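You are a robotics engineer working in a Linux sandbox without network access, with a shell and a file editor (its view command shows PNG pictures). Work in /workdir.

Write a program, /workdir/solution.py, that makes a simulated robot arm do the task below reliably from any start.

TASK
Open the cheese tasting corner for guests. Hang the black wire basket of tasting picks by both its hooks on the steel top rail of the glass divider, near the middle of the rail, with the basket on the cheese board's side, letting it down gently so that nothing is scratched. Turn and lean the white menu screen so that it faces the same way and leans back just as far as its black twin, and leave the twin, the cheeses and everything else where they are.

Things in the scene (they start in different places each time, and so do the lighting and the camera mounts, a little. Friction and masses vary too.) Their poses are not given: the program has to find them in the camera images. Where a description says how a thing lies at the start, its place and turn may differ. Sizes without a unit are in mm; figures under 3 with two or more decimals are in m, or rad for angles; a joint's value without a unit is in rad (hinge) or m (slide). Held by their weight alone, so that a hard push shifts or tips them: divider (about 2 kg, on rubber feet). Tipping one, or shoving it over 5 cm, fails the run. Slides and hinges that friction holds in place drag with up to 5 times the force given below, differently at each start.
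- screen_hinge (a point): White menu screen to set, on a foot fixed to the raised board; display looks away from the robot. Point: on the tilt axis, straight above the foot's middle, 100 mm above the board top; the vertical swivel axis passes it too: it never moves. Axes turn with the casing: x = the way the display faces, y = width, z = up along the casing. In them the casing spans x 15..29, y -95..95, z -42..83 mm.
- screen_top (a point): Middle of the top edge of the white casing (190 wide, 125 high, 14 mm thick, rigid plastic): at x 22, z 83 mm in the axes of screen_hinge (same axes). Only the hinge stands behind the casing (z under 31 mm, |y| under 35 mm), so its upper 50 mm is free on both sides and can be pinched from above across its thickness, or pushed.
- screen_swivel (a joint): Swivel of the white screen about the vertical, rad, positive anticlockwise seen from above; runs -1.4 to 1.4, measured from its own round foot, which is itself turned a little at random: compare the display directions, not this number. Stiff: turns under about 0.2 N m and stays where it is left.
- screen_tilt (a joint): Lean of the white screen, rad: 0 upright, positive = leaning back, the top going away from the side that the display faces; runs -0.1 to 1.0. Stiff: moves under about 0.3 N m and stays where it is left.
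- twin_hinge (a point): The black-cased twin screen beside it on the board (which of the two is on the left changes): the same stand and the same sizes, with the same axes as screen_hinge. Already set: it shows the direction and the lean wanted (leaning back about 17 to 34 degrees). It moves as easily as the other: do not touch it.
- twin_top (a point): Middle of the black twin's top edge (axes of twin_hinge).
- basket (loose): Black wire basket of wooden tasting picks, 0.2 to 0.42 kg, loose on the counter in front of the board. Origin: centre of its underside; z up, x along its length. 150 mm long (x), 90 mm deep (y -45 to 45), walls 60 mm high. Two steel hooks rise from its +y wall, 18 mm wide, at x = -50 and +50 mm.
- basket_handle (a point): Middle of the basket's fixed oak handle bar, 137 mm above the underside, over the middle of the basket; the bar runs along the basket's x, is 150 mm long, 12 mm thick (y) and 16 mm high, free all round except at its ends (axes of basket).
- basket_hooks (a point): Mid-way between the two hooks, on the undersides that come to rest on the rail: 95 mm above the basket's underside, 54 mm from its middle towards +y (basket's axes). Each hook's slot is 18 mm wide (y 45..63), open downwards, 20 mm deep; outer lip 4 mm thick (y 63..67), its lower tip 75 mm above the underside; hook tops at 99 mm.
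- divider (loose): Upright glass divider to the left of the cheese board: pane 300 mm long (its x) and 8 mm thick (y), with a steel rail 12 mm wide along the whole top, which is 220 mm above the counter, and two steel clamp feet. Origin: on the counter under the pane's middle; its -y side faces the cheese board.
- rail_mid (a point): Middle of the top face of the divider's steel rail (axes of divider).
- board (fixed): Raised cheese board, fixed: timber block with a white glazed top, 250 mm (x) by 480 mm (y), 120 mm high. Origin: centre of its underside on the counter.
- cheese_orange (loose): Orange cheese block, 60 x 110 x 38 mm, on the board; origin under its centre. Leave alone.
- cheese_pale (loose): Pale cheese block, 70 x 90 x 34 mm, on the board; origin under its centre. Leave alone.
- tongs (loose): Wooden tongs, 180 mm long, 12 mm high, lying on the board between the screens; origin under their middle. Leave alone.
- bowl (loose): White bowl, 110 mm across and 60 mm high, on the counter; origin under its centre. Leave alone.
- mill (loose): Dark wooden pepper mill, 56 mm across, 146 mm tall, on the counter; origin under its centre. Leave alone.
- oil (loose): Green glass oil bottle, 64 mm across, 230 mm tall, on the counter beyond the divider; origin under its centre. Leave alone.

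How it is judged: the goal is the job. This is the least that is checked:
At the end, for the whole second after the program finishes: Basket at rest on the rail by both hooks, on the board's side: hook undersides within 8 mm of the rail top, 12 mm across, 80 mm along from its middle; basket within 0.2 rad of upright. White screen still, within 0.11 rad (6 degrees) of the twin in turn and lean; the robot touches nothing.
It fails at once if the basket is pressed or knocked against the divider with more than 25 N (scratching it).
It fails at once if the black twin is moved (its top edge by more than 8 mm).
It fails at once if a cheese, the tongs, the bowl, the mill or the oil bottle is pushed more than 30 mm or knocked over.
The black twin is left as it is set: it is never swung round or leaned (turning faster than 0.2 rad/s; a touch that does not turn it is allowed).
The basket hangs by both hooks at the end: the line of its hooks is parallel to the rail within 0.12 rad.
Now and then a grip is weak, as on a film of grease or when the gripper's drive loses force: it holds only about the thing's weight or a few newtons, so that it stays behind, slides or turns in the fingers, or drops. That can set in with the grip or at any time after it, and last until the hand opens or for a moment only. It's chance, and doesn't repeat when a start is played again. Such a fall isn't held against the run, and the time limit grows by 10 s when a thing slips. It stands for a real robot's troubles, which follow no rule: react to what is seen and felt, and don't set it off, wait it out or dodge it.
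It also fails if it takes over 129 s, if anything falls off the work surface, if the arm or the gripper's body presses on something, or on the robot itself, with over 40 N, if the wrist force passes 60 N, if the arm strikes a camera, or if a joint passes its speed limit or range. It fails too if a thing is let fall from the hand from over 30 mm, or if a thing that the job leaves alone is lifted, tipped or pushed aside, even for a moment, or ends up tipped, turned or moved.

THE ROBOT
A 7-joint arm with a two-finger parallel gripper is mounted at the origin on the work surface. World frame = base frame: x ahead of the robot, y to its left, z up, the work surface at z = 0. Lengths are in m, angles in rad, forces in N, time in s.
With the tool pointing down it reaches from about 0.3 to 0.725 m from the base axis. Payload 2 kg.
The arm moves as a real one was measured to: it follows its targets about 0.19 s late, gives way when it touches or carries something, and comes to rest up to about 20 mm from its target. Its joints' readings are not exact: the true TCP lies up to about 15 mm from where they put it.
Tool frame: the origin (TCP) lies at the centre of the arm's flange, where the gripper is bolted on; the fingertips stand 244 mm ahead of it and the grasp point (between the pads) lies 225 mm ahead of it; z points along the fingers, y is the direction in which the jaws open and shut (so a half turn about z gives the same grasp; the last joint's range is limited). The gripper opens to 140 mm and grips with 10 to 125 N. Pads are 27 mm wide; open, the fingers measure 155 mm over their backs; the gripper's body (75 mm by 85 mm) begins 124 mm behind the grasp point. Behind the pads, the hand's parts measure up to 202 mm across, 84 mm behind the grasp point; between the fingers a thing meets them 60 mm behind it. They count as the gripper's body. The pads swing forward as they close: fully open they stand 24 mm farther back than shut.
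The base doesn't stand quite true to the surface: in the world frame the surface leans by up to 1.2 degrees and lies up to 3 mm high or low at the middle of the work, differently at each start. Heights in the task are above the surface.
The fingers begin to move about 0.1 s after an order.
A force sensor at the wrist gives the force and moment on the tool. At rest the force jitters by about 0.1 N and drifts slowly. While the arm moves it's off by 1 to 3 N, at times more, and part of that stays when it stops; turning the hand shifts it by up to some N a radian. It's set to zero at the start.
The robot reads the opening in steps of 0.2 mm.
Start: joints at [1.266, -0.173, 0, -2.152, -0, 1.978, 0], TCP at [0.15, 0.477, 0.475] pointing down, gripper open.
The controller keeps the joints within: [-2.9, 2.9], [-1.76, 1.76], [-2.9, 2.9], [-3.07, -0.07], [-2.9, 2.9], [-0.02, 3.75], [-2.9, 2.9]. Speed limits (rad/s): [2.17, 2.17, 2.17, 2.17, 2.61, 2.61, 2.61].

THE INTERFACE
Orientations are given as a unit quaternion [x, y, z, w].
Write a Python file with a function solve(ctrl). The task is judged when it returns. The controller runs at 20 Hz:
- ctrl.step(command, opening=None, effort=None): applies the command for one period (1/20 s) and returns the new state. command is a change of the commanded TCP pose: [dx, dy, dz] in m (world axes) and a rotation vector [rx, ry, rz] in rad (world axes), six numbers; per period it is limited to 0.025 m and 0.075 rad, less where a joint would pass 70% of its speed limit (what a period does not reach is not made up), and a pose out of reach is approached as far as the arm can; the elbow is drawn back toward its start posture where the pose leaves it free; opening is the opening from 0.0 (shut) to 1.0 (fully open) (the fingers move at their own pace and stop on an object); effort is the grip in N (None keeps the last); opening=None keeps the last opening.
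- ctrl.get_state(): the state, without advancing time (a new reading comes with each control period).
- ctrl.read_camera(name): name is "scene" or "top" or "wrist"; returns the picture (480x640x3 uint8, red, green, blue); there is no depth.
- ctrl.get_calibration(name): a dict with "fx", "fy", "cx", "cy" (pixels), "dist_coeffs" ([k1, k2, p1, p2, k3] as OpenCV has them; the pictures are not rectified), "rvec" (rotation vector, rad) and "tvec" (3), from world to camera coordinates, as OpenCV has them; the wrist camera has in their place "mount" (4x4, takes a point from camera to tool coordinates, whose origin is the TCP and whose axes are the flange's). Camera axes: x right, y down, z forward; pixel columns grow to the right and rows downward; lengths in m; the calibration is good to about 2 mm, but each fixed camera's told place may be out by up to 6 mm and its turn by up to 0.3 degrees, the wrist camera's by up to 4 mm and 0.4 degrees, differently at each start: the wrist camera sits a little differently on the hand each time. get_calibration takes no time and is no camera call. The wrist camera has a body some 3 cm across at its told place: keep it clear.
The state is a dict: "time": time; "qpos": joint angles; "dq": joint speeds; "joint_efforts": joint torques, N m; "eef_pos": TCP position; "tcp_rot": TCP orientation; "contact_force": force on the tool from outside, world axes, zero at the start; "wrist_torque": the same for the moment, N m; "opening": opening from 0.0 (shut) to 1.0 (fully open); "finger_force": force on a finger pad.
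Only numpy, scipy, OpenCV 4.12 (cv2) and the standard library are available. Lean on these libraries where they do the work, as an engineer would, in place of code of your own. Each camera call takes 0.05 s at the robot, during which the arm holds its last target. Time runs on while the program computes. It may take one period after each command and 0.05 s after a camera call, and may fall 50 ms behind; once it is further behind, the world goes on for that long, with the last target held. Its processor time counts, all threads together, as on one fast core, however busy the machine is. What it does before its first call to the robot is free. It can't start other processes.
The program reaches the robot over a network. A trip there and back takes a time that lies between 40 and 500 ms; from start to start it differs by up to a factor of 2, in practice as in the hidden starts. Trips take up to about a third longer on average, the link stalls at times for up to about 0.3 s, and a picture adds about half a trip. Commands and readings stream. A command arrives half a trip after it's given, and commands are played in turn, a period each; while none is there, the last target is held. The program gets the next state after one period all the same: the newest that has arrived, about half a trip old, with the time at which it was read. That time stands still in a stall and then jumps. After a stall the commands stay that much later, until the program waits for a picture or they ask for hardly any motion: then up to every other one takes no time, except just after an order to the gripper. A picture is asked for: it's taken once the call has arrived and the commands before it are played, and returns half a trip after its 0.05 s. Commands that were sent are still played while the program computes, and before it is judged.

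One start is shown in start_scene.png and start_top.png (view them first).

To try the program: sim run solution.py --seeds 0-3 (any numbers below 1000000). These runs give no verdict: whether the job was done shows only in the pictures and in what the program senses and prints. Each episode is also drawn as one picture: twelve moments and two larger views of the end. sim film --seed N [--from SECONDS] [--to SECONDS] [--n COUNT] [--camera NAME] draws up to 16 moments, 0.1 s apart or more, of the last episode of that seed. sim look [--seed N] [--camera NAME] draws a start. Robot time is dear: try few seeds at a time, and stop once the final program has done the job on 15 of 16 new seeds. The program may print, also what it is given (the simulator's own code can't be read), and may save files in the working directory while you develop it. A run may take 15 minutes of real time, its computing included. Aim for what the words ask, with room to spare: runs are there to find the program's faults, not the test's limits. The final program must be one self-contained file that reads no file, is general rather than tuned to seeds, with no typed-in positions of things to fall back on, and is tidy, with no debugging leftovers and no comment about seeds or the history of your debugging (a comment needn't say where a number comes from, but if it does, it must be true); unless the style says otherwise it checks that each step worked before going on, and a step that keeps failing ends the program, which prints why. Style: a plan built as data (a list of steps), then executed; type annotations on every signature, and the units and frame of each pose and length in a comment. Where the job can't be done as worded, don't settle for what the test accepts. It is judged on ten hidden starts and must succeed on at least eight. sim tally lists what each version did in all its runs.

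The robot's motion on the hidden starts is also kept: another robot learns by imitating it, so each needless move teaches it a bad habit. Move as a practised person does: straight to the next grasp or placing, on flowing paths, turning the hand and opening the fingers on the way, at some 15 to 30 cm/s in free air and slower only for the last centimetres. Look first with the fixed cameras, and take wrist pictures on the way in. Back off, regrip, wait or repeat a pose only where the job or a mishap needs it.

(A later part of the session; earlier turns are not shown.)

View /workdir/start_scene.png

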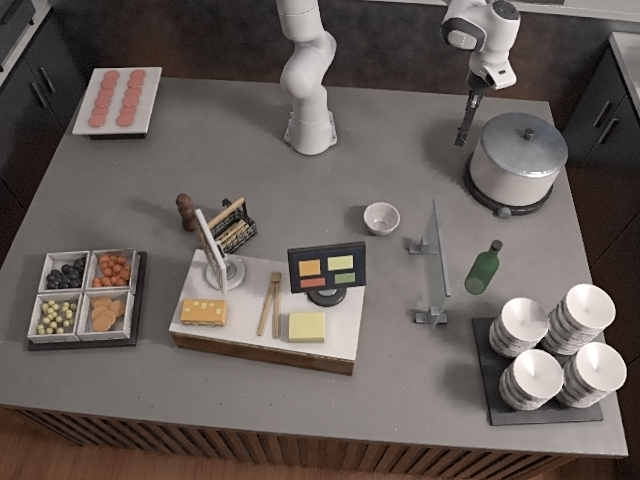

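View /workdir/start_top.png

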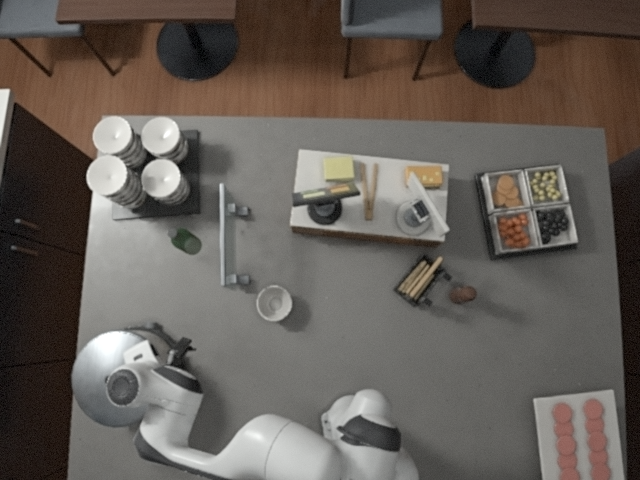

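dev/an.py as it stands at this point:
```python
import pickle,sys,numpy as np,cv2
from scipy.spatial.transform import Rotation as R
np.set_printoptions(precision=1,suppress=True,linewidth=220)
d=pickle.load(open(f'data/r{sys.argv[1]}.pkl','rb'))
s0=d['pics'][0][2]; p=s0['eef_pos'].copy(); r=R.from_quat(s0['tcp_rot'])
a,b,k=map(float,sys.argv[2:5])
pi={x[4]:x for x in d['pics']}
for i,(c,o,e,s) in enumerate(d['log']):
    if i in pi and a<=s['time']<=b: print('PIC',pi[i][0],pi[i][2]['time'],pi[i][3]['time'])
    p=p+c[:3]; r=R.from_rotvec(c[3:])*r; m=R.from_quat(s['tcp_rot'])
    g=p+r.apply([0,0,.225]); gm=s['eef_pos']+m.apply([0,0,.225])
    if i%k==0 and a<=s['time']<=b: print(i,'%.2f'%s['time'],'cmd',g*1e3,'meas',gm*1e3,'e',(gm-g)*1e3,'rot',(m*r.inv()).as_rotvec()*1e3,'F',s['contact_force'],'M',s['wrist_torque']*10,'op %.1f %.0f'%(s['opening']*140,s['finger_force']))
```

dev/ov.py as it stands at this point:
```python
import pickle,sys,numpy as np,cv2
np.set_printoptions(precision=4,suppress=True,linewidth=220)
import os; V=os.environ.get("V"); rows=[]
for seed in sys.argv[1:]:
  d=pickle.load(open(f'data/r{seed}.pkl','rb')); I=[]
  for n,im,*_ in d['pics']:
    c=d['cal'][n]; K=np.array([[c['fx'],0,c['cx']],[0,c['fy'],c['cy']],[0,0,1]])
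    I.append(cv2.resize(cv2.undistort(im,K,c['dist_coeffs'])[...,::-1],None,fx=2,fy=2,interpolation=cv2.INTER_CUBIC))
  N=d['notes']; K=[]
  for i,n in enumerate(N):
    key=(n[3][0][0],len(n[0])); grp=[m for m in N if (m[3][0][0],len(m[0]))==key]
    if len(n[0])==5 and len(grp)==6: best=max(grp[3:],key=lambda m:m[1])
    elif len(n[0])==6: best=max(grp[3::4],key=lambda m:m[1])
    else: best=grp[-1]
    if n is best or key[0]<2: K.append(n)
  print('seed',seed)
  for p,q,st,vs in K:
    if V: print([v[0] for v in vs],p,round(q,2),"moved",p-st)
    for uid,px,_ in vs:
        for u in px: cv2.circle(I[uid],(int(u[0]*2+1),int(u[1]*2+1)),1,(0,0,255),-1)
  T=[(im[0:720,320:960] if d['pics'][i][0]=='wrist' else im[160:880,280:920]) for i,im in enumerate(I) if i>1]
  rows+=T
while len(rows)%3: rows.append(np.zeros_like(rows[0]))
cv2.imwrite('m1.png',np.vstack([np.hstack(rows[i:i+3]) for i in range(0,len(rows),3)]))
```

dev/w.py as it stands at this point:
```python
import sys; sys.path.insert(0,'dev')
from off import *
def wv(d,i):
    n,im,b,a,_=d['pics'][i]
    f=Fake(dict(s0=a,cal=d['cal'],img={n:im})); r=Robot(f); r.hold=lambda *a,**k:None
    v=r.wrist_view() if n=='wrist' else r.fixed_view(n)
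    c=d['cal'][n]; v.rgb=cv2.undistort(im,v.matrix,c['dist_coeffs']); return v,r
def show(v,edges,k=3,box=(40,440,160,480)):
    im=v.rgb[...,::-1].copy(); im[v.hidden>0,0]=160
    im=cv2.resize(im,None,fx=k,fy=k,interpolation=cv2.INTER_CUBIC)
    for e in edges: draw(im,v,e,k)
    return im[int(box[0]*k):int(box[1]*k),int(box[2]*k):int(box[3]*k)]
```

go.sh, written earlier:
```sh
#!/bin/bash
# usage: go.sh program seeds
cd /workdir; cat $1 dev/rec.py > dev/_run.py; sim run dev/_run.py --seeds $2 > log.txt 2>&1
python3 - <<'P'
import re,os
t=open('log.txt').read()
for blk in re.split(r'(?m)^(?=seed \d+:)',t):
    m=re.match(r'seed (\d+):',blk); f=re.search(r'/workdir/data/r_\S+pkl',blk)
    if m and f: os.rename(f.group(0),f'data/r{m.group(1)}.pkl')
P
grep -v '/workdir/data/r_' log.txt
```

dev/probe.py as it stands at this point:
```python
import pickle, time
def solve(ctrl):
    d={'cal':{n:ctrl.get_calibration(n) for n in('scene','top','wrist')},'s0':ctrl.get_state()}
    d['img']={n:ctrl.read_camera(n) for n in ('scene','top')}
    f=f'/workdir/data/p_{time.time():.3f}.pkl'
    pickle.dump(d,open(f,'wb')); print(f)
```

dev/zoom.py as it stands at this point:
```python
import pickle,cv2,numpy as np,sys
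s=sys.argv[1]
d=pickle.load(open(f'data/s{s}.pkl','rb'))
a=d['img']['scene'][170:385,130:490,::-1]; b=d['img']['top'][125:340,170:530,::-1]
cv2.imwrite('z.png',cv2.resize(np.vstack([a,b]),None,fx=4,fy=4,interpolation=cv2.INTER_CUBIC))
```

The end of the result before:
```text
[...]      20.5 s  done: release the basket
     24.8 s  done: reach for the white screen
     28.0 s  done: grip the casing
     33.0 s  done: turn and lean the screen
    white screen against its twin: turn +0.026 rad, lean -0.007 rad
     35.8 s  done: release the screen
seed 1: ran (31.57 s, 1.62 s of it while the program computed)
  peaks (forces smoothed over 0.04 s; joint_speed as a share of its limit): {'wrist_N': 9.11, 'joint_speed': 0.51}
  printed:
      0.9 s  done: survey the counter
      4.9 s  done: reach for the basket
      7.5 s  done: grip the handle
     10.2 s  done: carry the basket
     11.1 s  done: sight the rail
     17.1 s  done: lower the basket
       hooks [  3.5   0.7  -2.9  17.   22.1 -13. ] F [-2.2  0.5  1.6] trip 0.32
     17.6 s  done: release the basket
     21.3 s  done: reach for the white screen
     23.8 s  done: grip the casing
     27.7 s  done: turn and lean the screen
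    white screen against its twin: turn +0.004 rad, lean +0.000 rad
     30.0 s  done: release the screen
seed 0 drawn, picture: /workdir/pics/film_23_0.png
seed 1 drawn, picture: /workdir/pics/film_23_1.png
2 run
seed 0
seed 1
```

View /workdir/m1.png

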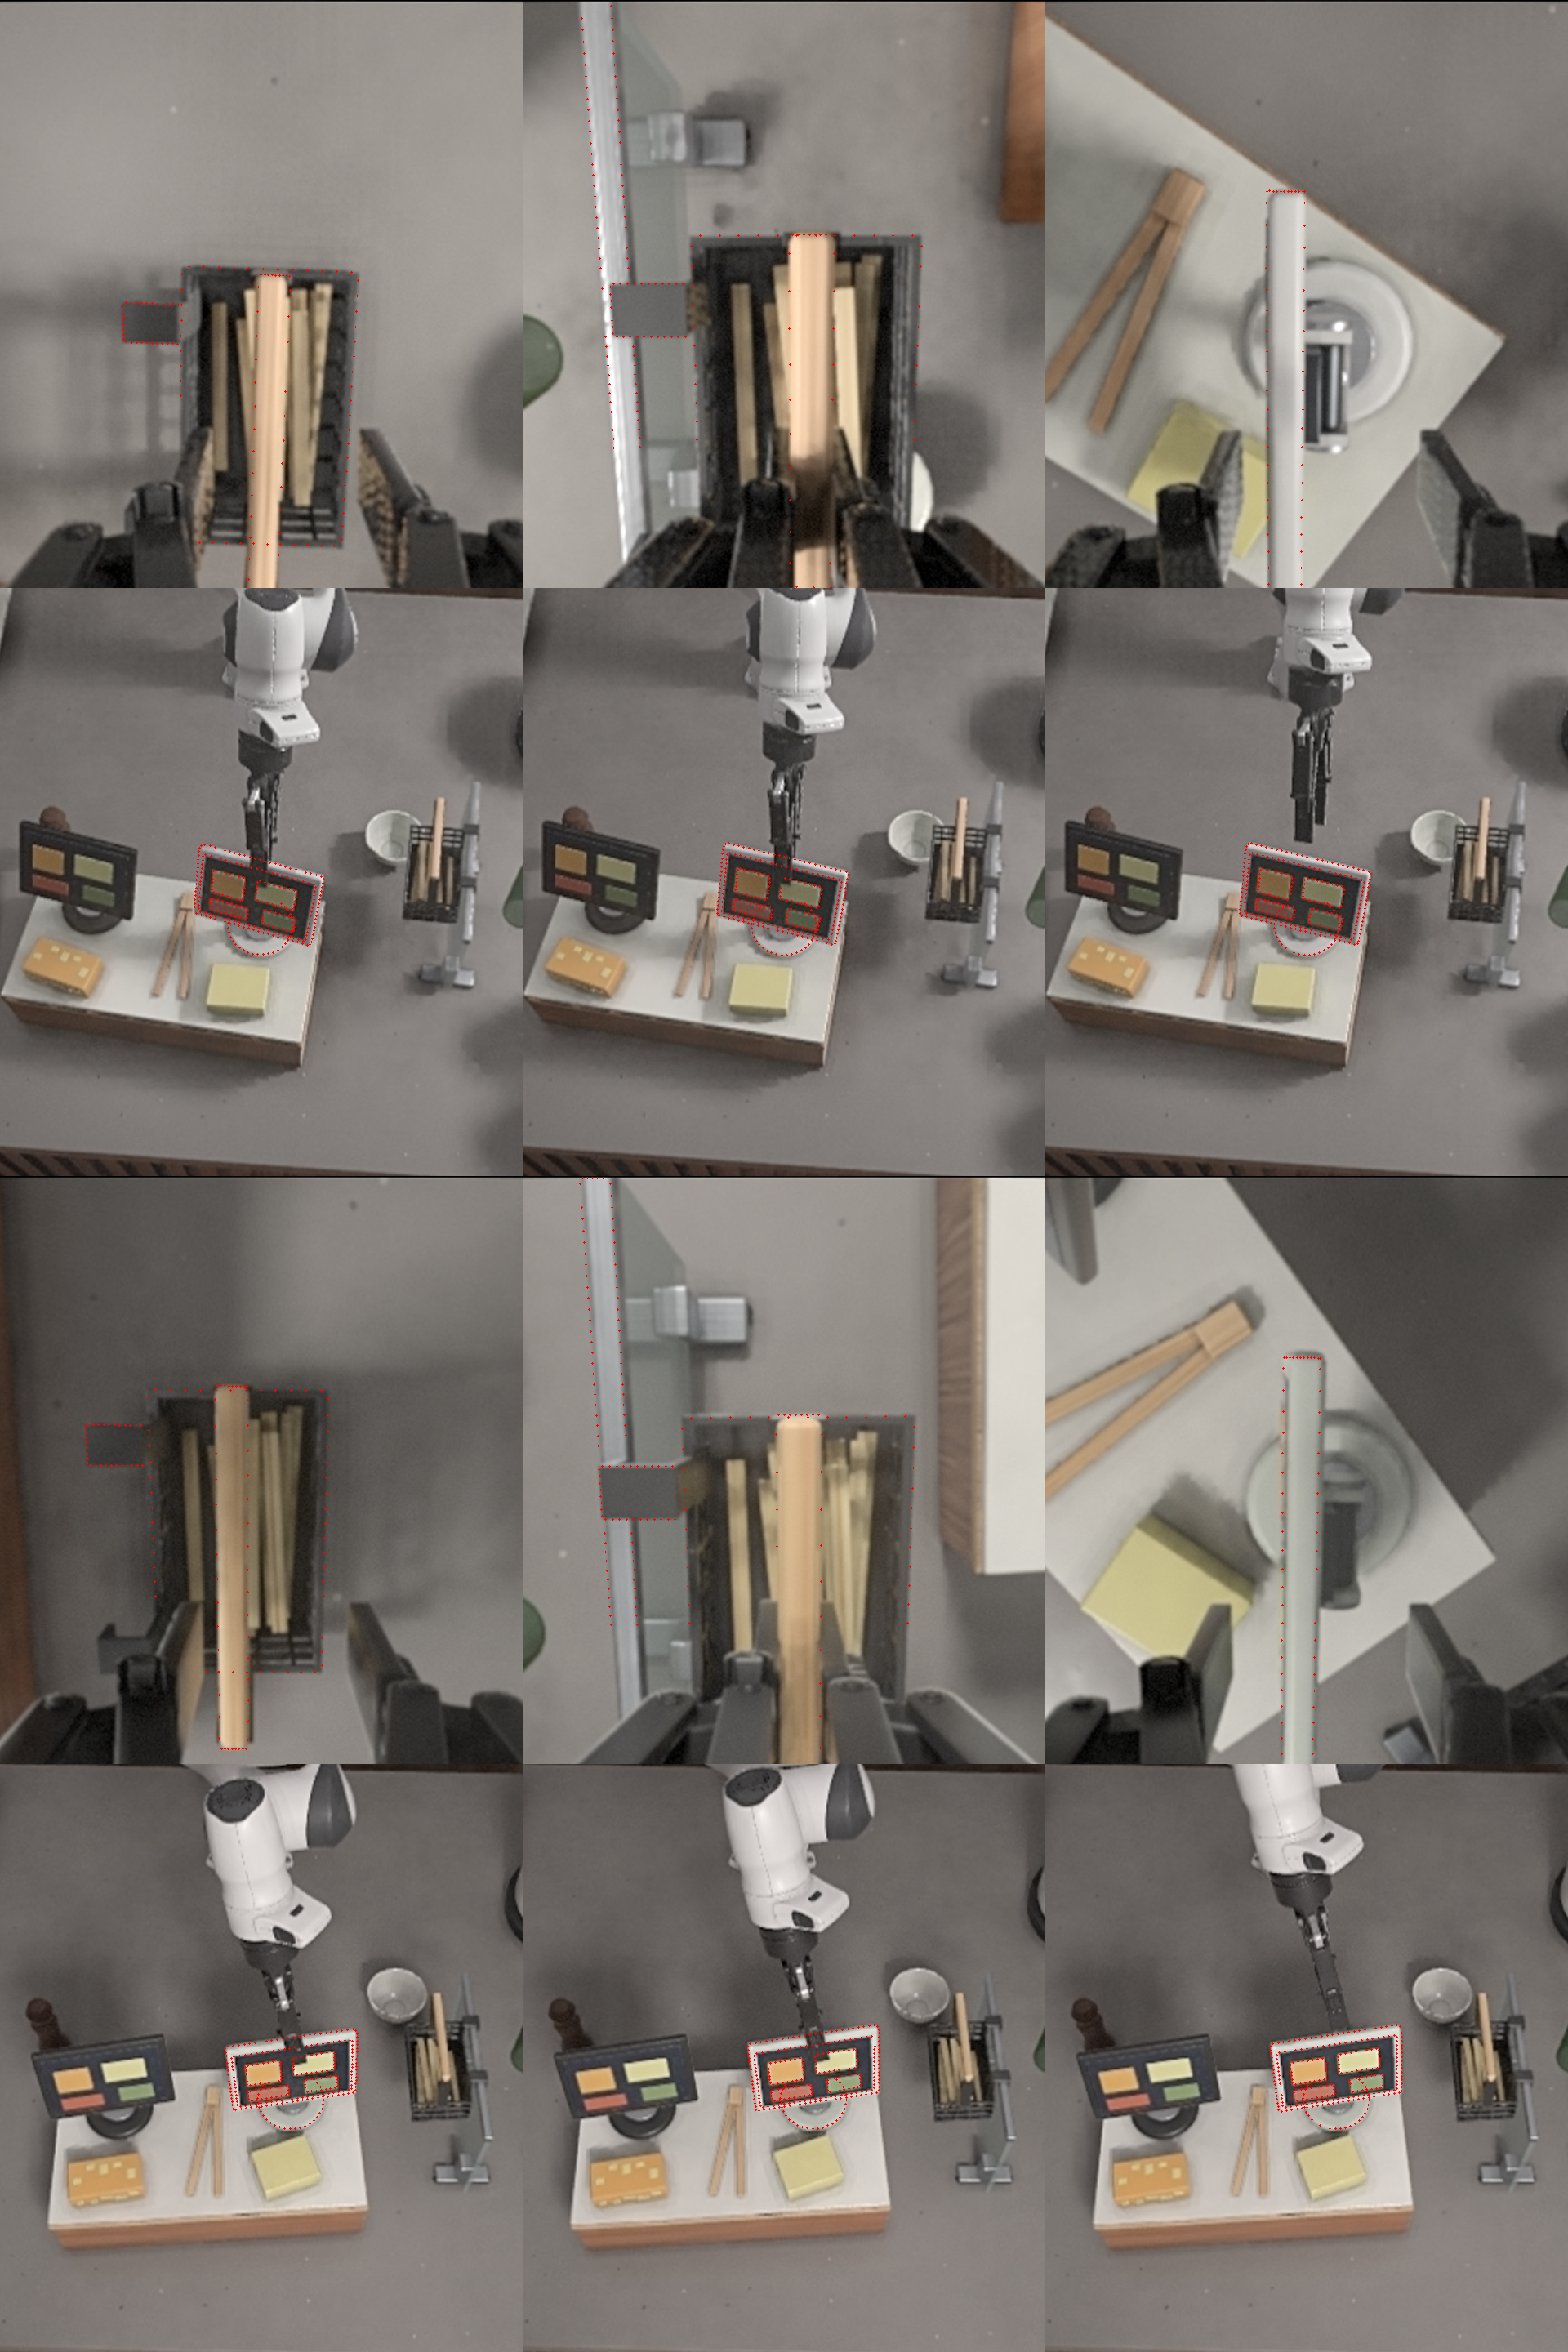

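```bash
cd /workdir; python3 dev/an.py 0 13.4 21.5 4 | cut -c1-190; V=1 python3 dev/ov.py 0 1 | grep -v '^\[[01]'; cat > dev/sc.py <<'E'
import sys; sys.path.insert(0,'dev')
from w import *
for f in sys.argv[1:]:
    d=pickle.load(open(f'data/r{f}.pkl','rb')); tw=d['notes'][2][0]
    for i,p in enumerate(d['pics']):
        if i>1 and p[0]=='scene':
            n=[n for n in d['notes'] if n[3][0][0]==i and len(n[0])==5]
            if not n: continue
            n=n[-1]; y=Rotation.from_quat(p[3]['tcp_rot']).as_matrix()[:,1]; y=y*np.sign(y[0])
            print(f,i,'seen-twin',n[0][3:]-tw[3:],'jaw-twin',np.array([np.arctan2(y[1],y[0]),np.arcsin(y[2])])-tw[3:],'twin',tw[3:],'F',p[3]['contact_force'],'op %.1f'%(p[3]['opening']*140),round(n[1],2))
E
python3 dev/sc.py 0 1 3a
```

View /workdir/pics/film_23_0.png

```text
PIC wrist 12.5667 13.4
188 13.53 cmd [542.  304.9 320.1] meas [538.9 301.7 307.1] e [ -3.1  -3.2 -13. ] rot [ -8.9   3.4 -18.7] F [-3.2 -2.7 -3.8] M [-0.4 -0.3 -0.2] op 10.3 68
192 13.75 cmd [544.7 307.3 320.6] meas [538.9 301.7 307.1] e [ -5.8  -5.6 -13.5] rot [-11.2   5.5 -20.5] F [-3.5 -2.6 -3.7] M [ 0.  -0.2 -0.2] op 10.3 68
196 13.95 cmd [553.  314.8 322.4] meas [538.9 301.7 307.1] e [-14.1 -13.1 -15.4] rot [-18.7  12.1 -26.4] F [-3.6 -2.4 -3.6] M [ 0.1  0.  -0.2] op 10.3 68
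200 14.14 cmd [557.8 319.7 320.8] meas [538.9 301.7 307.1] e [-18.9 -18.  -13.7] rot [-22.9  15.8 -29.8] F [-3.4 -2.5 -3.8] M [ 0.  -0.1 -0.2] op 10.3 68
204 14.32 cmd [558.  321.2 315.1] meas [539.  301.7 307.1] e [-19.1 -19.5  -8. ] rot [-23.   15.8 -29.7] F [-3.4 -2.5 -3.8] M [-0.1  0.2 -0.3] op 10.3 68
208 14.54 cmd [558.1 322.3 311.6] meas [542.8 303.9 308.5] e [-15.3 -18.5  -3.1] rot [-20.3  11.1 -26.8] F [-3.8 -2.9 -3.9] M [-0.4  0.7 -0.2] op 10.3 68
212 14.75 cmd [557.2 322.8 311.1] meas [551.2 309.2 309.9] e [ -5.9 -13.6  -1.2] rot [-15.4   2.9 -21.7] F [-3.3 -2.7 -3.5] M [-0.1 -0.2 -0.2] op 10.3 68
216 14.96 cmd [556.9 323.8 311.7] meas [554.5 312.9 306.1] e [ -2.4 -10.9  -5.6] rot [-16.3   4.9 -19.4] F [-3.3 -2.3 -3.5] M [ 0.  -0.1 -0.2] op 10.3 68
220 15.13 cmd [558.  325.2 312.1] meas [553.8 313.7 301.5] e [ -4.2 -11.5 -10.6] rot [-19.8  11.1 -17.6] F [-3.8 -2.4 -3.6] M [-0.   0.1 -0.2] op 10.3 68
224 15.36 cmd [558.7 326.  312.1] meas [553.3 314.4 299.1] e [ -5.4 -11.7 -13. ] rot [-21.7  14.3 -15.2] F [-3.2 -2.8 -3.9] M [-0.2 -0.1 -0.3] op 10.3 68
228 15.53 cmd [558.9 326.8 311.5] meas [553.  315.  299.1] e [ -5.9 -11.8 -12.4] rot [-21.7  14.3 -13. ] F [-3.4 -2.8 -3.7] M [-0.1 -0.1 -0.2] op 10.3 68
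232 15.75 cmd [559.2 327.2 311.4] meas [552.5 315.9 299.1] e [ -6.7 -11.4 -12.3] rot [-21.7  14.3 -10.3] F [-2.9 -2.8 -4. ] M [-0.1 -0.1 -0.2] op 10.3 68
236 15.96 cmd [560.1 327.7 311.4] meas [552.8 316.7 299.7] e [ -7.3 -11.  -11.7] rot [-20.9  13.   -8.1] F [-3.2 -2.3 -3.8] M [ 0.1 -0.1 -0.2] op 10.3 68
240 16.12 cmd [560.4 327.9 311.1] meas [553.4 317.3 299.8] e [ -7.  -10.6 -11.3] rot [-20.5  12.4  -6.1] F [-3.1 -2.3 -3.9] M [-0.  -0.1 -0.2] op 10.3 68
244 16.36 cmd [560.4 328.  310.9] meas [553.6 318.  298.9] e [ -6.9 -10.1 -11.9] rot [-20.9  13.1  -4.6] F [-3.4 -2.5 -3.6] M [-0.1  0.1 -0.3] op 10.3 68
248 16.51 cmd [560.5 328.8 308. ] meas [554.  318.4 298.8] e [ -6.5 -10.4  -9.1] rot [-20.8  12.8  -4.3] F [-3.3 -2.3 -3.8] M [-0.1  0.  -0.3] op 10.3 68
252 16.76 cmd [560.7 330.2 302.2] meas [555.1 319.1 298.8] e [ -5.5 -11.1  -3.3] rot [-20.1  11.9  -4.4] F [-3.5 -2.1 -3.9] M [-0.  -0.  -0.2] op 10.3 68
256 16.93 cmd [560.8 331.6 296.4] meas [555.4 319.3 298.6] e [ -5.4 -12.3   2.2] rot [-20.1  12.   -4.4] F [-3.1 -2.6 -3.9] M [-0.1 -0.  -0.2] op 10.3 68
260 17.15 cmd [561.  333.  290.7] meas [555.4 319.4 298. ] e [ -5.6 -13.6   7.3] rot [-20.4  12.9  -4.3] F [-3.5 -2.6 -3.6] M [-0.2 -0.  -0.2] op 10.3 68
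264 17.34 cmd [561.  333.4 287.2] meas [554.9 320.  295.3] e [ -6.1 -13.4   8.1] rot [-22.3  16.5  -3.2] F [-3.2 -2.8 -3.9] M [-0.1 -0.2 -0.2] op 10.3 68
268 17.56 cmd [561.  333.3 284.8] meas [554.3 321.1 289.9] e [ -6.7 -12.3   5.1] rot [-26.1  23.1  -1.2] F [-3.8 -2.7 -4.5] M [-0.1 -0.1 -0.2] op 10.3 68
272 17.75 cmd [561.  333.2 282.4] meas [555.6 323.1 285.1] e [ -5.4 -10.2   2.8] rot [-26.5  23.8   0.4] F [-3.7 -2.3 -3.8] M [ 0.2 -0.3 -0.3] op 10.3 68
276 17.93 cmd [561.  333.2 280. ] meas [556.7 324.5 281.1] e [-4.2 -8.7  1.1] rot [-26.9  24.4   1.5] F [-3.1 -3.  -3.3] M [-2.4 -0.5 -0.5] op 10.3 68
280 18.13 cmd [561.  333.1 277.6] meas [556.7 324.5 278.2] e [-4.2 -8.6  0.6] rot [-27.6  25.7   1.5] F [-3.2 -3.1 -3.2] M [-2.5 -0.5 -0.6] op 10.3 68
284 18.35 cmd [561.  333.  275.2] meas [556.7 324.5 276. ] e [-4.2 -8.5  0.8] rot [-27.6  25.6   1.5] F [-3.2 -3.6 -3.5] M [-2.9 -0.4 -0.5] op 10.3 68
288 18.53 cmd [560.9 332.9 272.8] meas [556.7 324.5 273.8] e [-4.2 -8.4  1. ] rot [-27.6  25.7   1.6] F [-3.2 -3.5 -2.9] M [-2.8 -0.5 -0.5] op 10.3 68
292 18.75 cmd [560.9 332.8 270.4] meas [556.7 324.5 271.2] e [-4.3 -8.3  0.8] rot [-27.6  25.6   1.6] F [-3.5 -3.4 -3.5] M [-2.6 -0.4 -0.6] op 10.3 68
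296 18.95 cmd [560.9 332.8 268. ] meas [556.7 324.5 268.7] e [-4.3 -8.3  0.7] rot [-27.6  25.6   1.7] F [-3.  -3.4 -3.6] M [-2.7 -0.5 -0.5] op 10.3 68
300 19.16 cmd [560.9 332.7 265.6] meas [556.6 324.5 266.3] e [-4.3 -8.2  0.7] rot [-27.5  25.5   1.7] F [-3.8 -3.5 -2.5] M [-2.8  0.6 -0.5] op 10.3 68
304 19.35 cmd [560.9 332.6 263.2] meas [556.6 324.5 266. ] e [-4.3 -8.1  2.8] rot [-27.5  25.5   1.7] F [-4.3 -3.9 -1.2] M [-3.9  2.1 -0.4] op 10.3 69
308 19.56 cmd [560.9 332.6 262.6] meas [556.6 324.5 265.8] e [-4.3 -8.1  3.2] rot [-27.4  25.4   1.7] F [-4.7 -4.4  0.7] M [-5.2  3.7 -0.5] op 10.3 69
312 19.75 cmd [560.9 332.6 262.6] meas [556.6 324.5 265.5] e [-4.3 -8.1  2.9] rot [-27.4  25.3   1.7] F [-5.5 -5.   2.2] M [-6.5  5.2 -0.4] op 10.3 69
316 19.93 cmd [557.5 326.1 265. ] meas [556.6 324.5 265.3] e [-0.9 -1.6  0.4] rot [-5.5  5.1  0.4] F [-6.1 -5.2  3.6] M [-7.7  6.6 -0.4] op 10.3 69
320 20.16 cmd [556.6 324.5 265.5] meas [556.6 324.5 265.2] e [-0.  -0.  -0.3] rot [ 0.1 -0.2 -0. ] F [-6.2 -5.5  4.4] M [-8.1  7.2 -0.4] op 10.3 69
324 20.34 cmd [556.6 324.5 265.5] meas [556.6 324.5 265.2] e [-0.  -0.  -0.4] rot [ 0.2 -0.3  0. ] F [-6.2 -5.7  4.5] M [-8.1  7.  -0.5] op 10.3 69
328 20.56 cmd [556.6 324.5 265.5] meas [556.2 324.4 263.3] e [-0.5 -0.1 -2.3] rot [-0.4  1.   0.1] F [-3.  -2.6 -0.2] M [-0.3 -0.1 -0.1] op 47.2 0
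332 20.76 cmd [556.6 324.5 269. ] meas [556.1 324.4 262.9] e [-0.5 -0.1 -6.1] rot [-0.7  1.5  0.1] F [-2.7 -2.6 -0. ] M [-0.1 -0.2 -0.2] op 49.9 0
336 20.96 cmd [556.6 324.5 288.7] meas [556.2 324.4 262.9] e [ -0.5  -0.1 -25.8] rot [-0.7  1.5  0.1] F [-2.8 -2.5  0.1] M [-0.1 -0.2 -0.2] op 49.9 0
340 21.16 cmd [556.9 323.6 324.9] meas [556.1 324.4 262.9] e [ -0.8   0.8 -61.9] rot [-0.9  1.3  8. ] F [-3.  -2.5  0.1] M [ 0.  -0.1 -0.2] op 58.8 0
344 21.36 cmd [560.3 313.1 369.5] meas [556.1 324.4 262.9] e [  -4.2   11.2 -106.5] rot [ -4.1  -0.3 102.9] F [-3.1 -2.3  0.3] M [ 0.2 -0.1 -0.2] op 60.0 0
seed 0
[2] [ 0.0135 -0.0075  0.0101 -0.0209  0.0107  0.0201] 0.72 moved [-0.0001  0.      0.0003  0.0004  0.0006  0.0054]
[3] [-0.     -0.0007 -0.0025  0.0011  0.0086 -0.0061] 0.67 moved [-0.      0.     -0.0001 -0.0011  0.0016  0.0035]
[3] [ 0.561   0.3748  0.2351 -0.1045] 0.91 moved [-0.0001 -0.0006 -0.      0.0036]
[4] [ 0.6594  0.043   0.2316 -0.2058  0.4782] 0.69 moved [ 0.0014 -0.0001 -0.0059  0.9038  0.4115]
[5] [ 0.6458  0.0503  0.2188 -0.2406  0.3993] 0.75 moved [-0.0019 -0.0015 -0.0012  0.0137 -0.0465]
[6] [ 0.647   0.0518  0.2204 -0.2069  0.4778] 0.77 moved [ 0.0012 -0.002   0.0004  0.0175  0.012 ]
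[7] [ 0.647   0.0518  0.2205 -0.2058  0.4782] 0.78 moved [ 0.0012 -0.002   0.0005  0.0185  0.0124]
seed 1
[2] [ 0.0104 -0.0071  0.0075 -0.0155 -0.006  -0.0056] 0.52 moved [ 0.     -0.     -0.0001 -0.0003  0.0013  0.0059]
[3] [-0.0014  0.0024  0.0002  0.0058  0.0202 -0.0095] 0.73 moved [-0.     -0.     -0.      0.0002 -0.0003  0.0001]
[3] [0.5964 0.3864 0.2325 0.0099] 0.74 moved [ 0.0019  0.0006 -0.      0.0083]
[4] [0.6482 0.1018 0.2225 0.1992 0.2834] 0.74 moved [-0.0013  0.0004  0.0009  0.8046  0.2921]
[5] [0.6316 0.1084 0.2177 0.1918 0.204 ] 0.79 moved [-0.0022  0.0003 -0.0023 -0.02   -0.0032]
[6] [0.6316 0.1084 0.2179 0.2013 0.2718] 0.78 moved [-0.0002  0.0003 -0.0021 -0.0105  0.0145]
[7] [0.6319 0.1084 0.2178 0.1992 0.2834] 0.81 moved [ 0.0001  0.0003 -0.0022 -0.0126  0.0262]
0 5 seen-twin [-0.009 -0.086] jaw-twin [-0.02   0.017] twin [-0.232  0.485] F [2.582 1.727 2.246] op 10.9 0.75
0 6 seen-twin [ 0.025 -0.007] jaw-twin [0.004 0.097] twin [-0.232  0.485] F [2.541 1.135 2.145] op 10.9 0.77
0 7 seen-twin [ 0.026 -0.007] jaw-twin [-0.016  0.102] twin [-0.232  0.485] F [-0.422  0.004 -0.041] op 60.0 0.78
1 5 seen-twin [-0.004 -0.079] jaw-twin [-0.019 -0.001] twin [0.195 0.283] F [2.424 1.138 1.254] op 11.4 0.79
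1 6 seen-twin [ 0.006 -0.011] jaw-twin [-0.013  0.079] twin [0.195 0.283] F [2.065 2.5   1.378] op 11.4 0.78
1 7 seen-twin [0.004 0.   ] jaw-twin [-0.012  0.088] twin [0.195 0.283] F [ 0.428  0.599 -0.242] op 60.0 0.81
3a 10 seen-twin [ 0.039 -0.096] jaw-twin [0.01  0.008] twin [0.342 0.351] F [-0.597  5.078  1.951] op 11.2 0.79
3a 11 seen-twin [ 0.021 -0.008] jaw-twin [-0.011  0.108] twin [0.342 0.351] F [-0.175  4.723  2.084] op 11.2 0.78
3a 12 seen-twin [ 0.019 -0.004] jaw-twin [-0.005  0.121] twin [0.342 0.351] F [-0.104  0.108 -0.119] op 60.0 0.81
```

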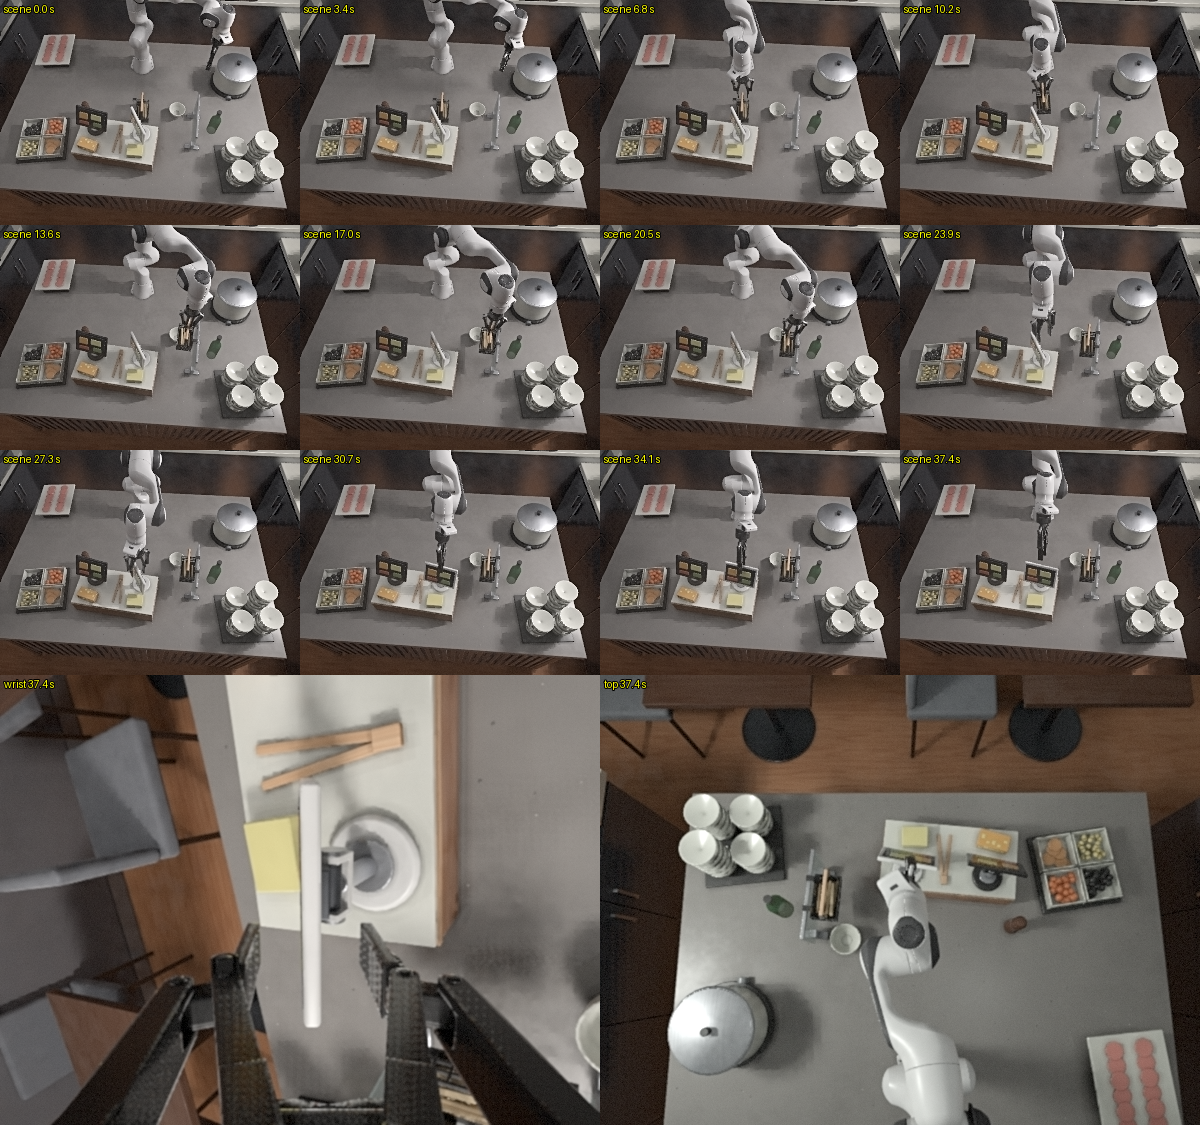

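```bash
cd /workdir; python3 - <<'E'
s=open('solution.py').read()
s+='''
_s0=solve
def solve(ctrl):
    j=Job(ctrl); j.survey(); r=j.robot; r.opening=0.14
    t=j.twin
    r.move((np.array([.3,.25,.45,.5,0,0]),FAST))
    for p in ([t[0]+.03,t[1],.42,-np.pi+.3,0,0],[t[0]-.01,t[1]+.02,.44,-np.pi/2,0,0],[t[0]-.02,t[1]+.13,.42,-np.pi/2,0,0]):
        r.move((np.array(p),FAST)); r.hold(.6); r.wrist_view(); r.drop_trim()
'''
open('dev/cal.py','w').write(s)
E
dev/go.sh dev/cal.py 2; cp data/r2.pkl data/rcal.pkl; python3 - <<'E'
import sys; sys.path.insert(0,'dev')
from w import *
d=pickle.load(open('data/rcal.pkl','rb'))
cv2.imwrite('m1.png',np.hstack([wv(d,i)[0].rgb[...,::-1] for i in(2,3,4)]))
E
```

View /workdir/m1.png

```text
seed 2: ran (16.22 s, 0.68 s of it while the program computed)
  peaks (forces smoothed over 0.04 s; joint_speed as a share of its limit): {'wrist_N': 3.82, 'joint_speed': 0.53}
  printed:
seed 2 drawn, picture: /workdir/pics/film_24_2.png
1 run
```

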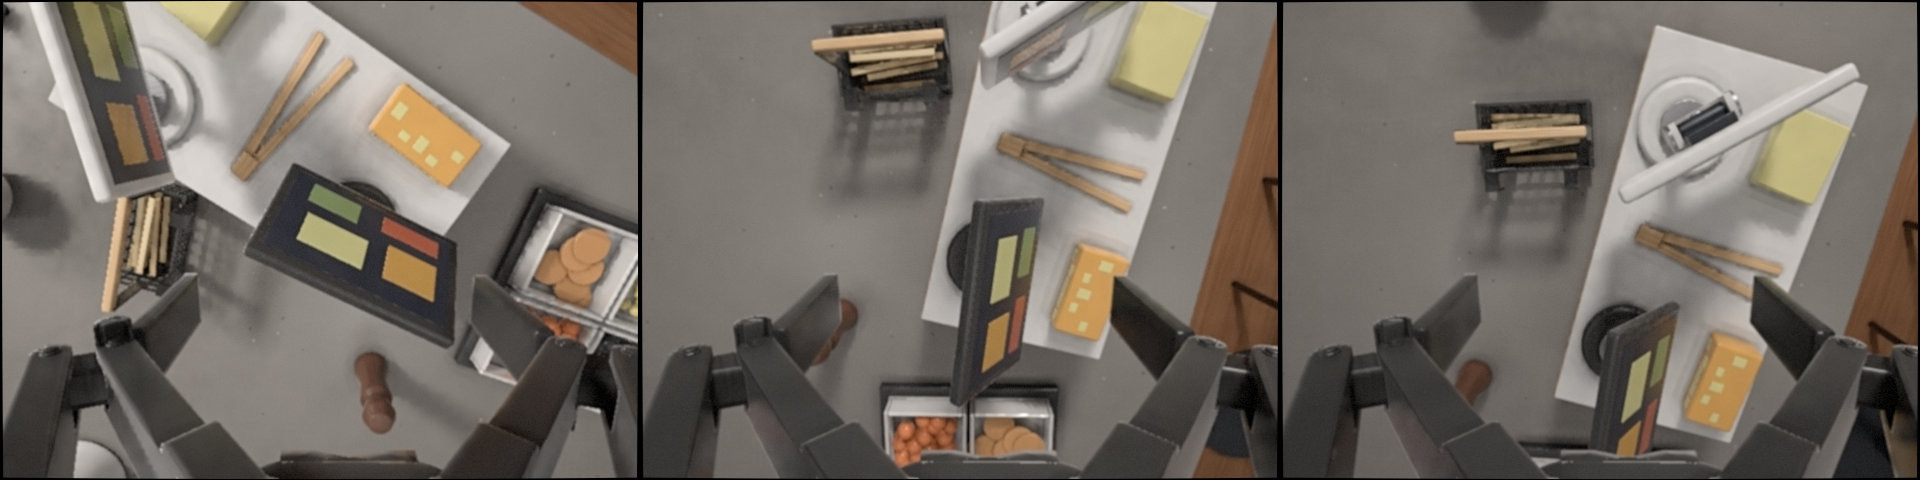

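```bash
cd /workdir; cat > dev/t9.py <<'E'
import sys; sys.path.insert(0,'dev')
from w import *
from scipy.optimize import least_squares
d=pickle.load(open('data/rcal.pkl','rb')); N=d['notes']
board=(N[0][0]+N[1][0])/2; tw=N[2][0]; print(tw)
V=[wv(d,i)[0] for i in(2,3,4)]
T0=np.array([(-69.6,-18.7,9.6,53.3),(0.2,61.1,18,55.9),(-69.8,-8.8,-25,-2.3),(15.7,66.2,-24.2,4.1)])
U=patch((0,0),(0,1000),(0,1000),100,1)
CAS=box((15.5,28.5),(-94.5,94.5),(-41.5,82.5),5,-1); BE=BOARD(board)
def world(p):
    s=p[:5]; T=p[5:21].reshape(4,4); parts=[CAS]
    for t in T:
        e=U.copy(); e[:,0]=np.c_[np.full(len(e),p[21]),t[0]+U[:,0,1]*(t[1]-t[0]),t[2]+U[:,0,2]*(t[3]-t[2])]/1000; parts.append(e)
    return np.concatenate([BE,moved(casing_frame(s),np.concatenate(parts))])
C=frame(tw[:3]); Ci=np.linalg.inv(C)
def model(p,k): return moved(C@frame(p[22+6*k:28+6*k])@Ci,world(p))
p=np.r_[tw,T0.ravel(),29.5,np.zeros(18)]; p[4]+=.07
for k,v in enumerate(V):
    W=moved(Ci,world(p)); m=lambda o: moved(C@frame(o),W)
    o,q=locate(v,m,grid(span(0,.025,.002),span(0,.025,.002),[0]),span(0.01,.02,.005),grid(span(0,.02,.02),span(0,.02,.02),span(0,.02,.02)),[.02]*6); p[22+6*k:28+6*k]=o; print(o,q)
sp=np.r_[.005,.005,.002,.1,.2,[5]*16,1,[.03]*18]; p0=p.copy()
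for reach in(4,4,3,3,2,2,1.5,1,1,1):
    M=[]
    for k,v in enumerate(V):
        e=model(p,k); sh=v.shown(e); M.append((sh,*v.nearest_edges(e[sh],reach)))
    f=lambda x: np.concatenate([(x-p0)/sp]+[((v.project(model(x,k)[m[0],0])-m[1])*m[2]).sum(1)*np.sqrt(m[3])/.7 for k,(v,m) in enumerate(zip(V,M))])
    p=least_squares(f,p,x_scale=sp,max_nfev=4).x
print(p[:5],p[5:21].reshape(4,4),p[21],p[22:].reshape(3,6))
cv2.imwrite('m1.png',np.hstack([show(v,[model(p,k)],2.6,(130,420,230,480)) for k,v in enumerate(V)]))
E
python3 dev/t9.py
```

View /workdir/m1.png

```text
[ 0.646 -0.182  0.218  0.022  0.487]
[-0.001 -0.02   0.004 -0.028 -0.006 -0.015] 0.7738354673384525
[ 0.004 -0.023  0.004 -0.026 -0.009 -0.007] 0.7527630898811717
[ 0.002 -0.024  0.006 -0.027 -0.012  0.003] 0.7246964118232077
[ 0.647 -0.182  0.218  0.032  0.562] [[-72.41  -19.895   8.161  51.733]
 [ -0.862  61.89   16.47   54.248]
 [-72.769  -9.916 -26.278  -3.444]
 [ 14.555  66.5   -25.492   2.385]] 29.39501195516581 [[-0.003 -0.02   0.001 -0.034 -0.015 -0.013]
 [ 0.003 -0.024  0.001 -0.031 -0.013 -0.006]
 [ 0.002 -0.025  0.005 -0.028 -0.013  0.005]]
```

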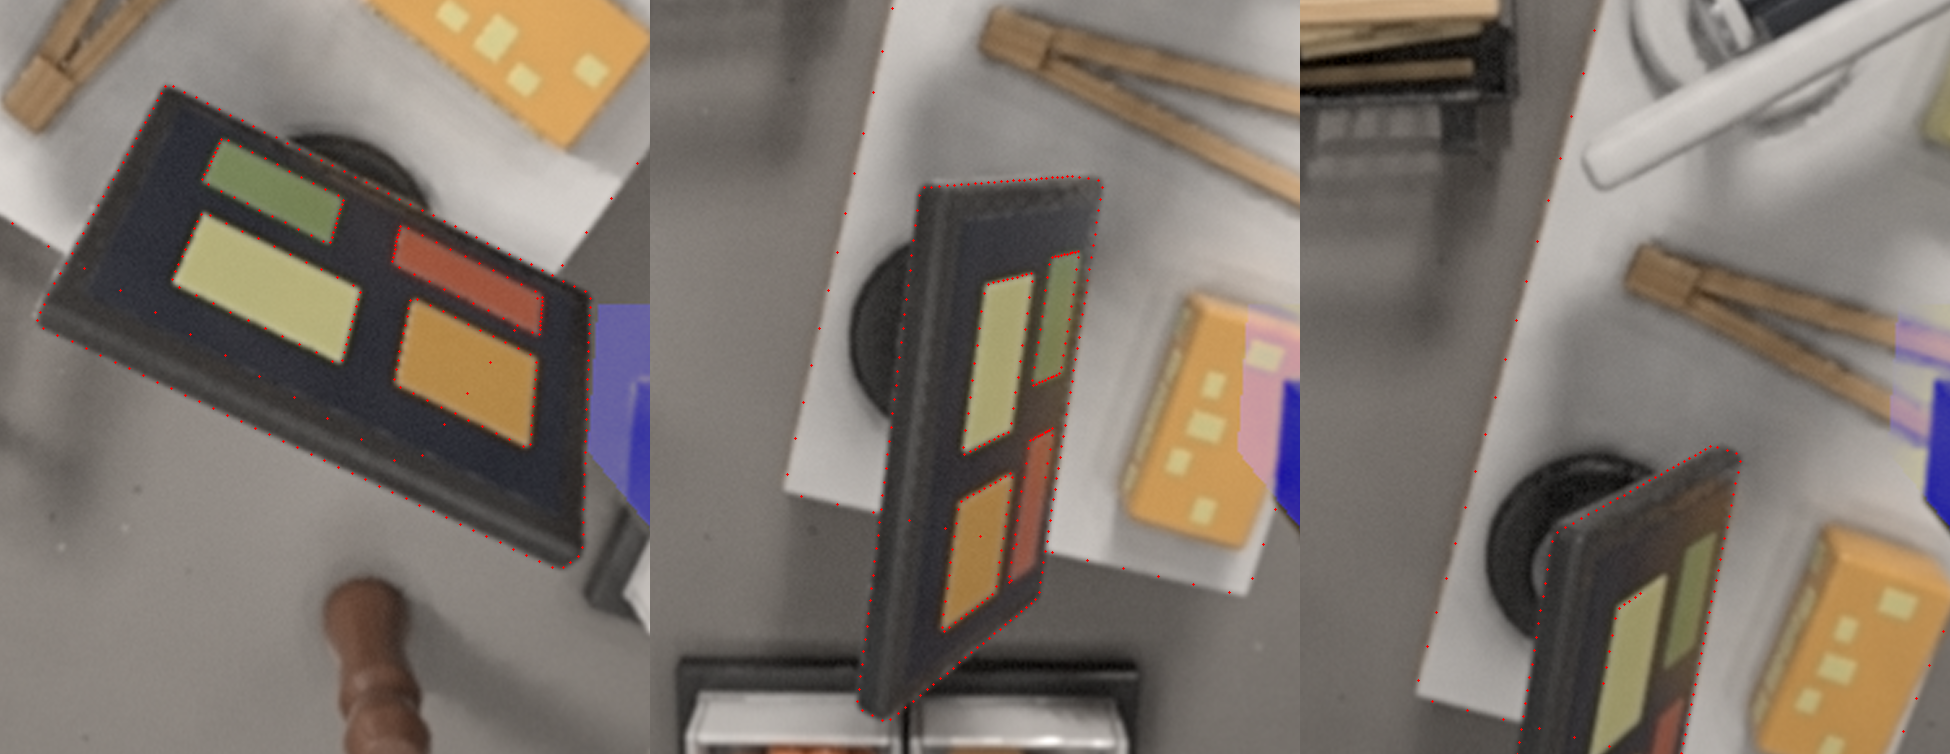

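```bash
cd /workdir; for s in 0 1; do cp data/r$s.pkl data/r${s}b.pkl; done; cat > dev/t10.py <<'E'
import sys; sys.path.insert(0,'dev')
from w import *
T=[(-72.4,-19.9,8.2,51.7),(-0.9,61.9,16.5,54.2),(-72.8,-9.9,-26.3,-3.4),(14.6,66.5,-25.5,2.4)]
def mk(shade,tiles=1,sil=None,foot=None,disp=None,ins=0):
    P=[patch((29.4,29.4),(t[0]+ins,t[1]-ins),(t[2]+ins,t[3]-ins),6,1) for t in T] if tiles else []
    if sil is not None: P.append(box((15+sil,29-sil),(-95+sil,95-sil),(-42+sil,83-sil),8,shade))
    if disp and shade==0: P.append(patch((29.4,29.4),disp[:2],disp[2:],8,-1))
    c=np.concatenate(P); f=[ring(*foot,shade)] if foot else []
    return lambda s: np.concatenate([moved(casing_frame(s),c)]+[moved(frame(s[:3]),x) for x in f])
C=[]
for s in range(16):
    d=pickle.load(open(f'data/s{s}.pkl','rb')); j=Job(Fake(d)); V=[j.robot.fixed_view(n) for n in('scene','top')]
    j.survey(); V[0].to_camera=j.scene_to_camera; C.append((V[0],j.twin+[0,0,0,0,.06],-1))
for f,i,gt in(('0b',6,.582),('0b',5,.502),('1b',6,.362),('1b',5,.282),('3a',11,.459),('3a',10,.359)):
    d=pickle.load(open(f'data/r{f}.pkl','rb')); n=[n for n in d['notes'] if n[3][0][0]==i][-1]
    v=wv(d,i)[0]; v.to_camera=n[3][0][2]; C.append((v,np.r_[n[0][:4],gt],0))
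pickle.dump(C,open('/tmp/C.pkl','wb'))
for name,kw in dict(tiles={},tiles_ins=dict(ins=.5),sil0=dict(sil=0),sil1=dict(sil=1),sil2=dict(sil=2),silonly1=dict(sil=1,tiles=0),foot=dict(foot=(53,-95)),foot55=dict(foot=(55,-98)),foot52=dict(foot=(51,-92)),disp=dict(disp=(-88,88,-35,76))).items():
    R=[]
    for v,p,sh in C:
        for _ in range(2): p=refine([v],mk(sh,**kw),np.r_[p[:2],.22,p[3:]],[.02,.02,.001,.2,.3])[0]
        R.append(p[4])
    R=np.array(R); dd=R-np.array([c[1][4] for c in C])
    print('%10s'%name,'twin mean %.3f sd(d) %.3f min %.3f max %.3f s2 %.3f'%(R[:16].mean(),dd[:16].std(),R[:16].min(),R[:16].max(),R[2]),'white-jaw',dd[16:])
E
OMP_NUM_THREADS=1 python3 dev/t10.py
```

```text
     tiles twin mean 0.385 sd(d) 0.009 min 0.284 max 0.499 s2 0.485 white-jaw [-0.084 -0.078 -0.053 -0.046 -0.094 -0.085]
 tiles_ins twin mean 0.397 sd(d) 0.009 min 0.296 max 0.513 s2 0.498 white-jaw [-0.07  -0.066 -0.042 -0.036 -0.084 -0.077]
      sil0 twin mean 0.374 sd(d) 0.003 min 0.267 max 0.500 s2 0.483 white-jaw [-0.072 -0.084 -0.114 -0.092 -0.143 -0.125]
      sil1 twin mean 0.398 sd(d) 0.003 min 0.289 max 0.530 s2 0.507 white-jaw [-0.056 -0.061 -0.094 -0.073 -0.124 -0.104]
      sil2 twin mean 0.423 sd(d) 0.005 min 0.311 max 0.553 s2 0.532 white-jaw [-0.089 -0.076 -0.077 -0.056 -0.103 -0.086]
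  silonly1 twin mean 0.407 sd(d) 0.012 min 0.282 max 0.545 s2 0.515 white-jaw [-0.137 -0.119 -0.118 -0.094 -0.14  -0.119]
      foot twin mean 0.413 sd(d) 0.008 min 0.305 max 0.536 s2 0.520 white-jaw [-0.083 -0.076 -0.045 -0.037 -0.078 -0.073]
    foot55 twin mean 0.399 sd(d) 0.006 min 0.289 max 0.529 s2 0.505 white-jaw [-0.101 -0.093 -0.061 -0.052 -0.097 -0.088]
    foot52 twin mean 0.389 sd(d) 0.013 min 0.284 max 0.501 s2 0.490 white-jaw [-0.067 -0.061 -0.035 -0.029 -0.088 -0.08 ]
      disp twin mean 0.385 sd(d) 0.009 min 0.284 max 0.499 s2 0.485 white-jaw [-0.031 -0.028 -0.087 -0.073 -0.125 -0.109]
```

```bash
cd /workdir; cat > dev/t11.py <<'E'
import sys; sys.path.insert(0,'dev')
from w import *
T=np.array([(-72.4,-19.9,8.2,51.7),(-0.9,61.9,16.5,54.2),(-72.8,-9.9,-26.3,-3.4),(14.6,66.5,-25.5,2.4)])
C=pickle.load(open('/tmp/C.pkl','rb'))
TL=np.concatenate([patch((29.4,29.4),t[:2],t[2:],4,1) for t in T])
def m(p):
    e=TL.copy(); e[:,0,1]*=p[5]; e[:,0,2]=.015+(e[:,0,2]-.015)*p[6]; e[:,0]+=e[:,4]*[0,p[7]/1000,p[8]/1000]; return moved(casing_frame(p),e)
for v,p,sh in C:
    q=np.r_[p[:2],.22,p[3:],1,1,0,0]
    for _ in range(2): q=refine([v],m,q,[.02,.02,1e-4,.2,.3,.05,.05,1,1])[0]
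    r=np.r_[p[:2],.22,p[3:],1,1,0,0]
    for _ in range(2): r=refine([v],m,r,[.02,.02,1e-4,.2,1e-5,.05,.05,1,1])[0]
    print(p[1].round(2),p[3:],'free',q[3:],'fixed',r[5:])
E
OMP_NUM_THREADS=1 python3 dev/t11.py
```

```text
-0.23 [-0.232  0.545] free [-0.222  0.502  0.978  0.984 -0.3    0.019] fixed [ 0.977  0.954 -0.204  0.01 ]
-0.17 [0.195 0.343] free [0.2   0.28  0.975 1.006 0.137 0.061] fixed [0.974 0.95  0.159 0.048]
-0.18 [0.022 0.547] free [0.032 0.496 0.969 0.995 0.099 0.146] fixed [0.967 0.965 0.058 0.138]
-0.19 [0.342 0.411] free [0.345 0.35  0.978 1.004 0.237 0.109] fixed [0.977 0.957 0.251 0.103]
-0.2 [-0.031  0.564] free [-0.029  0.535  0.988  0.976  0.036  0.243] fixed [0.988 0.961 0.094 0.257]
-0.0 [0.2  0.42] free [ 0.199  0.391  0.981  0.983  0.513 -0.127] fixed [ 0.981  0.961  0.511 -0.129]
0.09 [0.305 0.328] free [ 0.301  0.365  0.981  0.929  0.002 -0.29 ] fixed [ 0.983  0.96  -0.011 -0.318]
-0.23 [0.042 0.567] free [0.049 0.516 0.975 0.993 0.093 0.301] fixed [0.973 0.964 0.089 0.302]
0.1 [0.094 0.371] free [ 0.093  0.351  0.976  0.974  0.364 -0.277] fixed [ 0.975  0.957  0.355 -0.27 ]
0.12 [0.222 0.386] free [ 0.219  0.429  0.975  0.929  0.253 -0.147] fixed [ 0.976  0.96   0.266 -0.162]
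-0.22 [0.212 0.346] free [0.216 0.258 0.974 1.034 0.164 0.229] fixed [0.973 0.959 0.172 0.217]
0.12 [0.161 0.489] free [ 0.16   0.482  0.976  0.969  0.332 -0.003] fixed [ 0.977  0.963  0.377 -0.016]
-0.17 [0.039 0.454] free [ 0.039  0.45   0.985  0.965  0.181 -0.143] fixed [ 0.985  0.962  0.203 -0.146]
-0.17 [0.091 0.433] free [ 0.095  0.382  0.976  0.998  0.119 -0.035] fixed [ 0.975  0.964  0.114 -0.03 ]
0.09 [0.114 0.391] free [0.112 0.34  0.981 1.001 0.495 0.101] fixed [0.98  0.959 0.499 0.088]
0.09 [0.281 0.431] free [ 0.277  0.524  0.975  0.891  0.318 -0.078] fixed [ 0.977  0.954  0.328 -0.091]
0.05 [-0.207  0.582] free [-0.205  0.493  0.987  1.004  0.08  -0.012] fixed [ 0.987  0.948  0.095 -0.017]
0.05 [-0.241  0.502] free [-0.235  0.401  0.984  1.02  -0.072 -0.023] fixed [ 0.983  0.944 -0.052 -0.028]
0.11 [0.201 0.362] free [ 0.199  0.39   0.977  0.931  0.382 -0.099] fixed [ 0.978  0.952  0.402 -0.107]
0.11 [0.192 0.282] free [ 0.191  0.327  0.978  0.912  0.314 -0.162] fixed [ 0.98   0.95   0.363 -0.196]
0.09 [0.363 0.459] free [0.352 0.411 0.977 0.96  0.335 0.028] fixed [0.975 0.925 0.303 0.024]
0.09 [0.381 0.359] free [ 0.367  0.317  0.979  0.954  0.471 -0.067] fixed [ 0.977  0.916  0.439 -0.056]
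```

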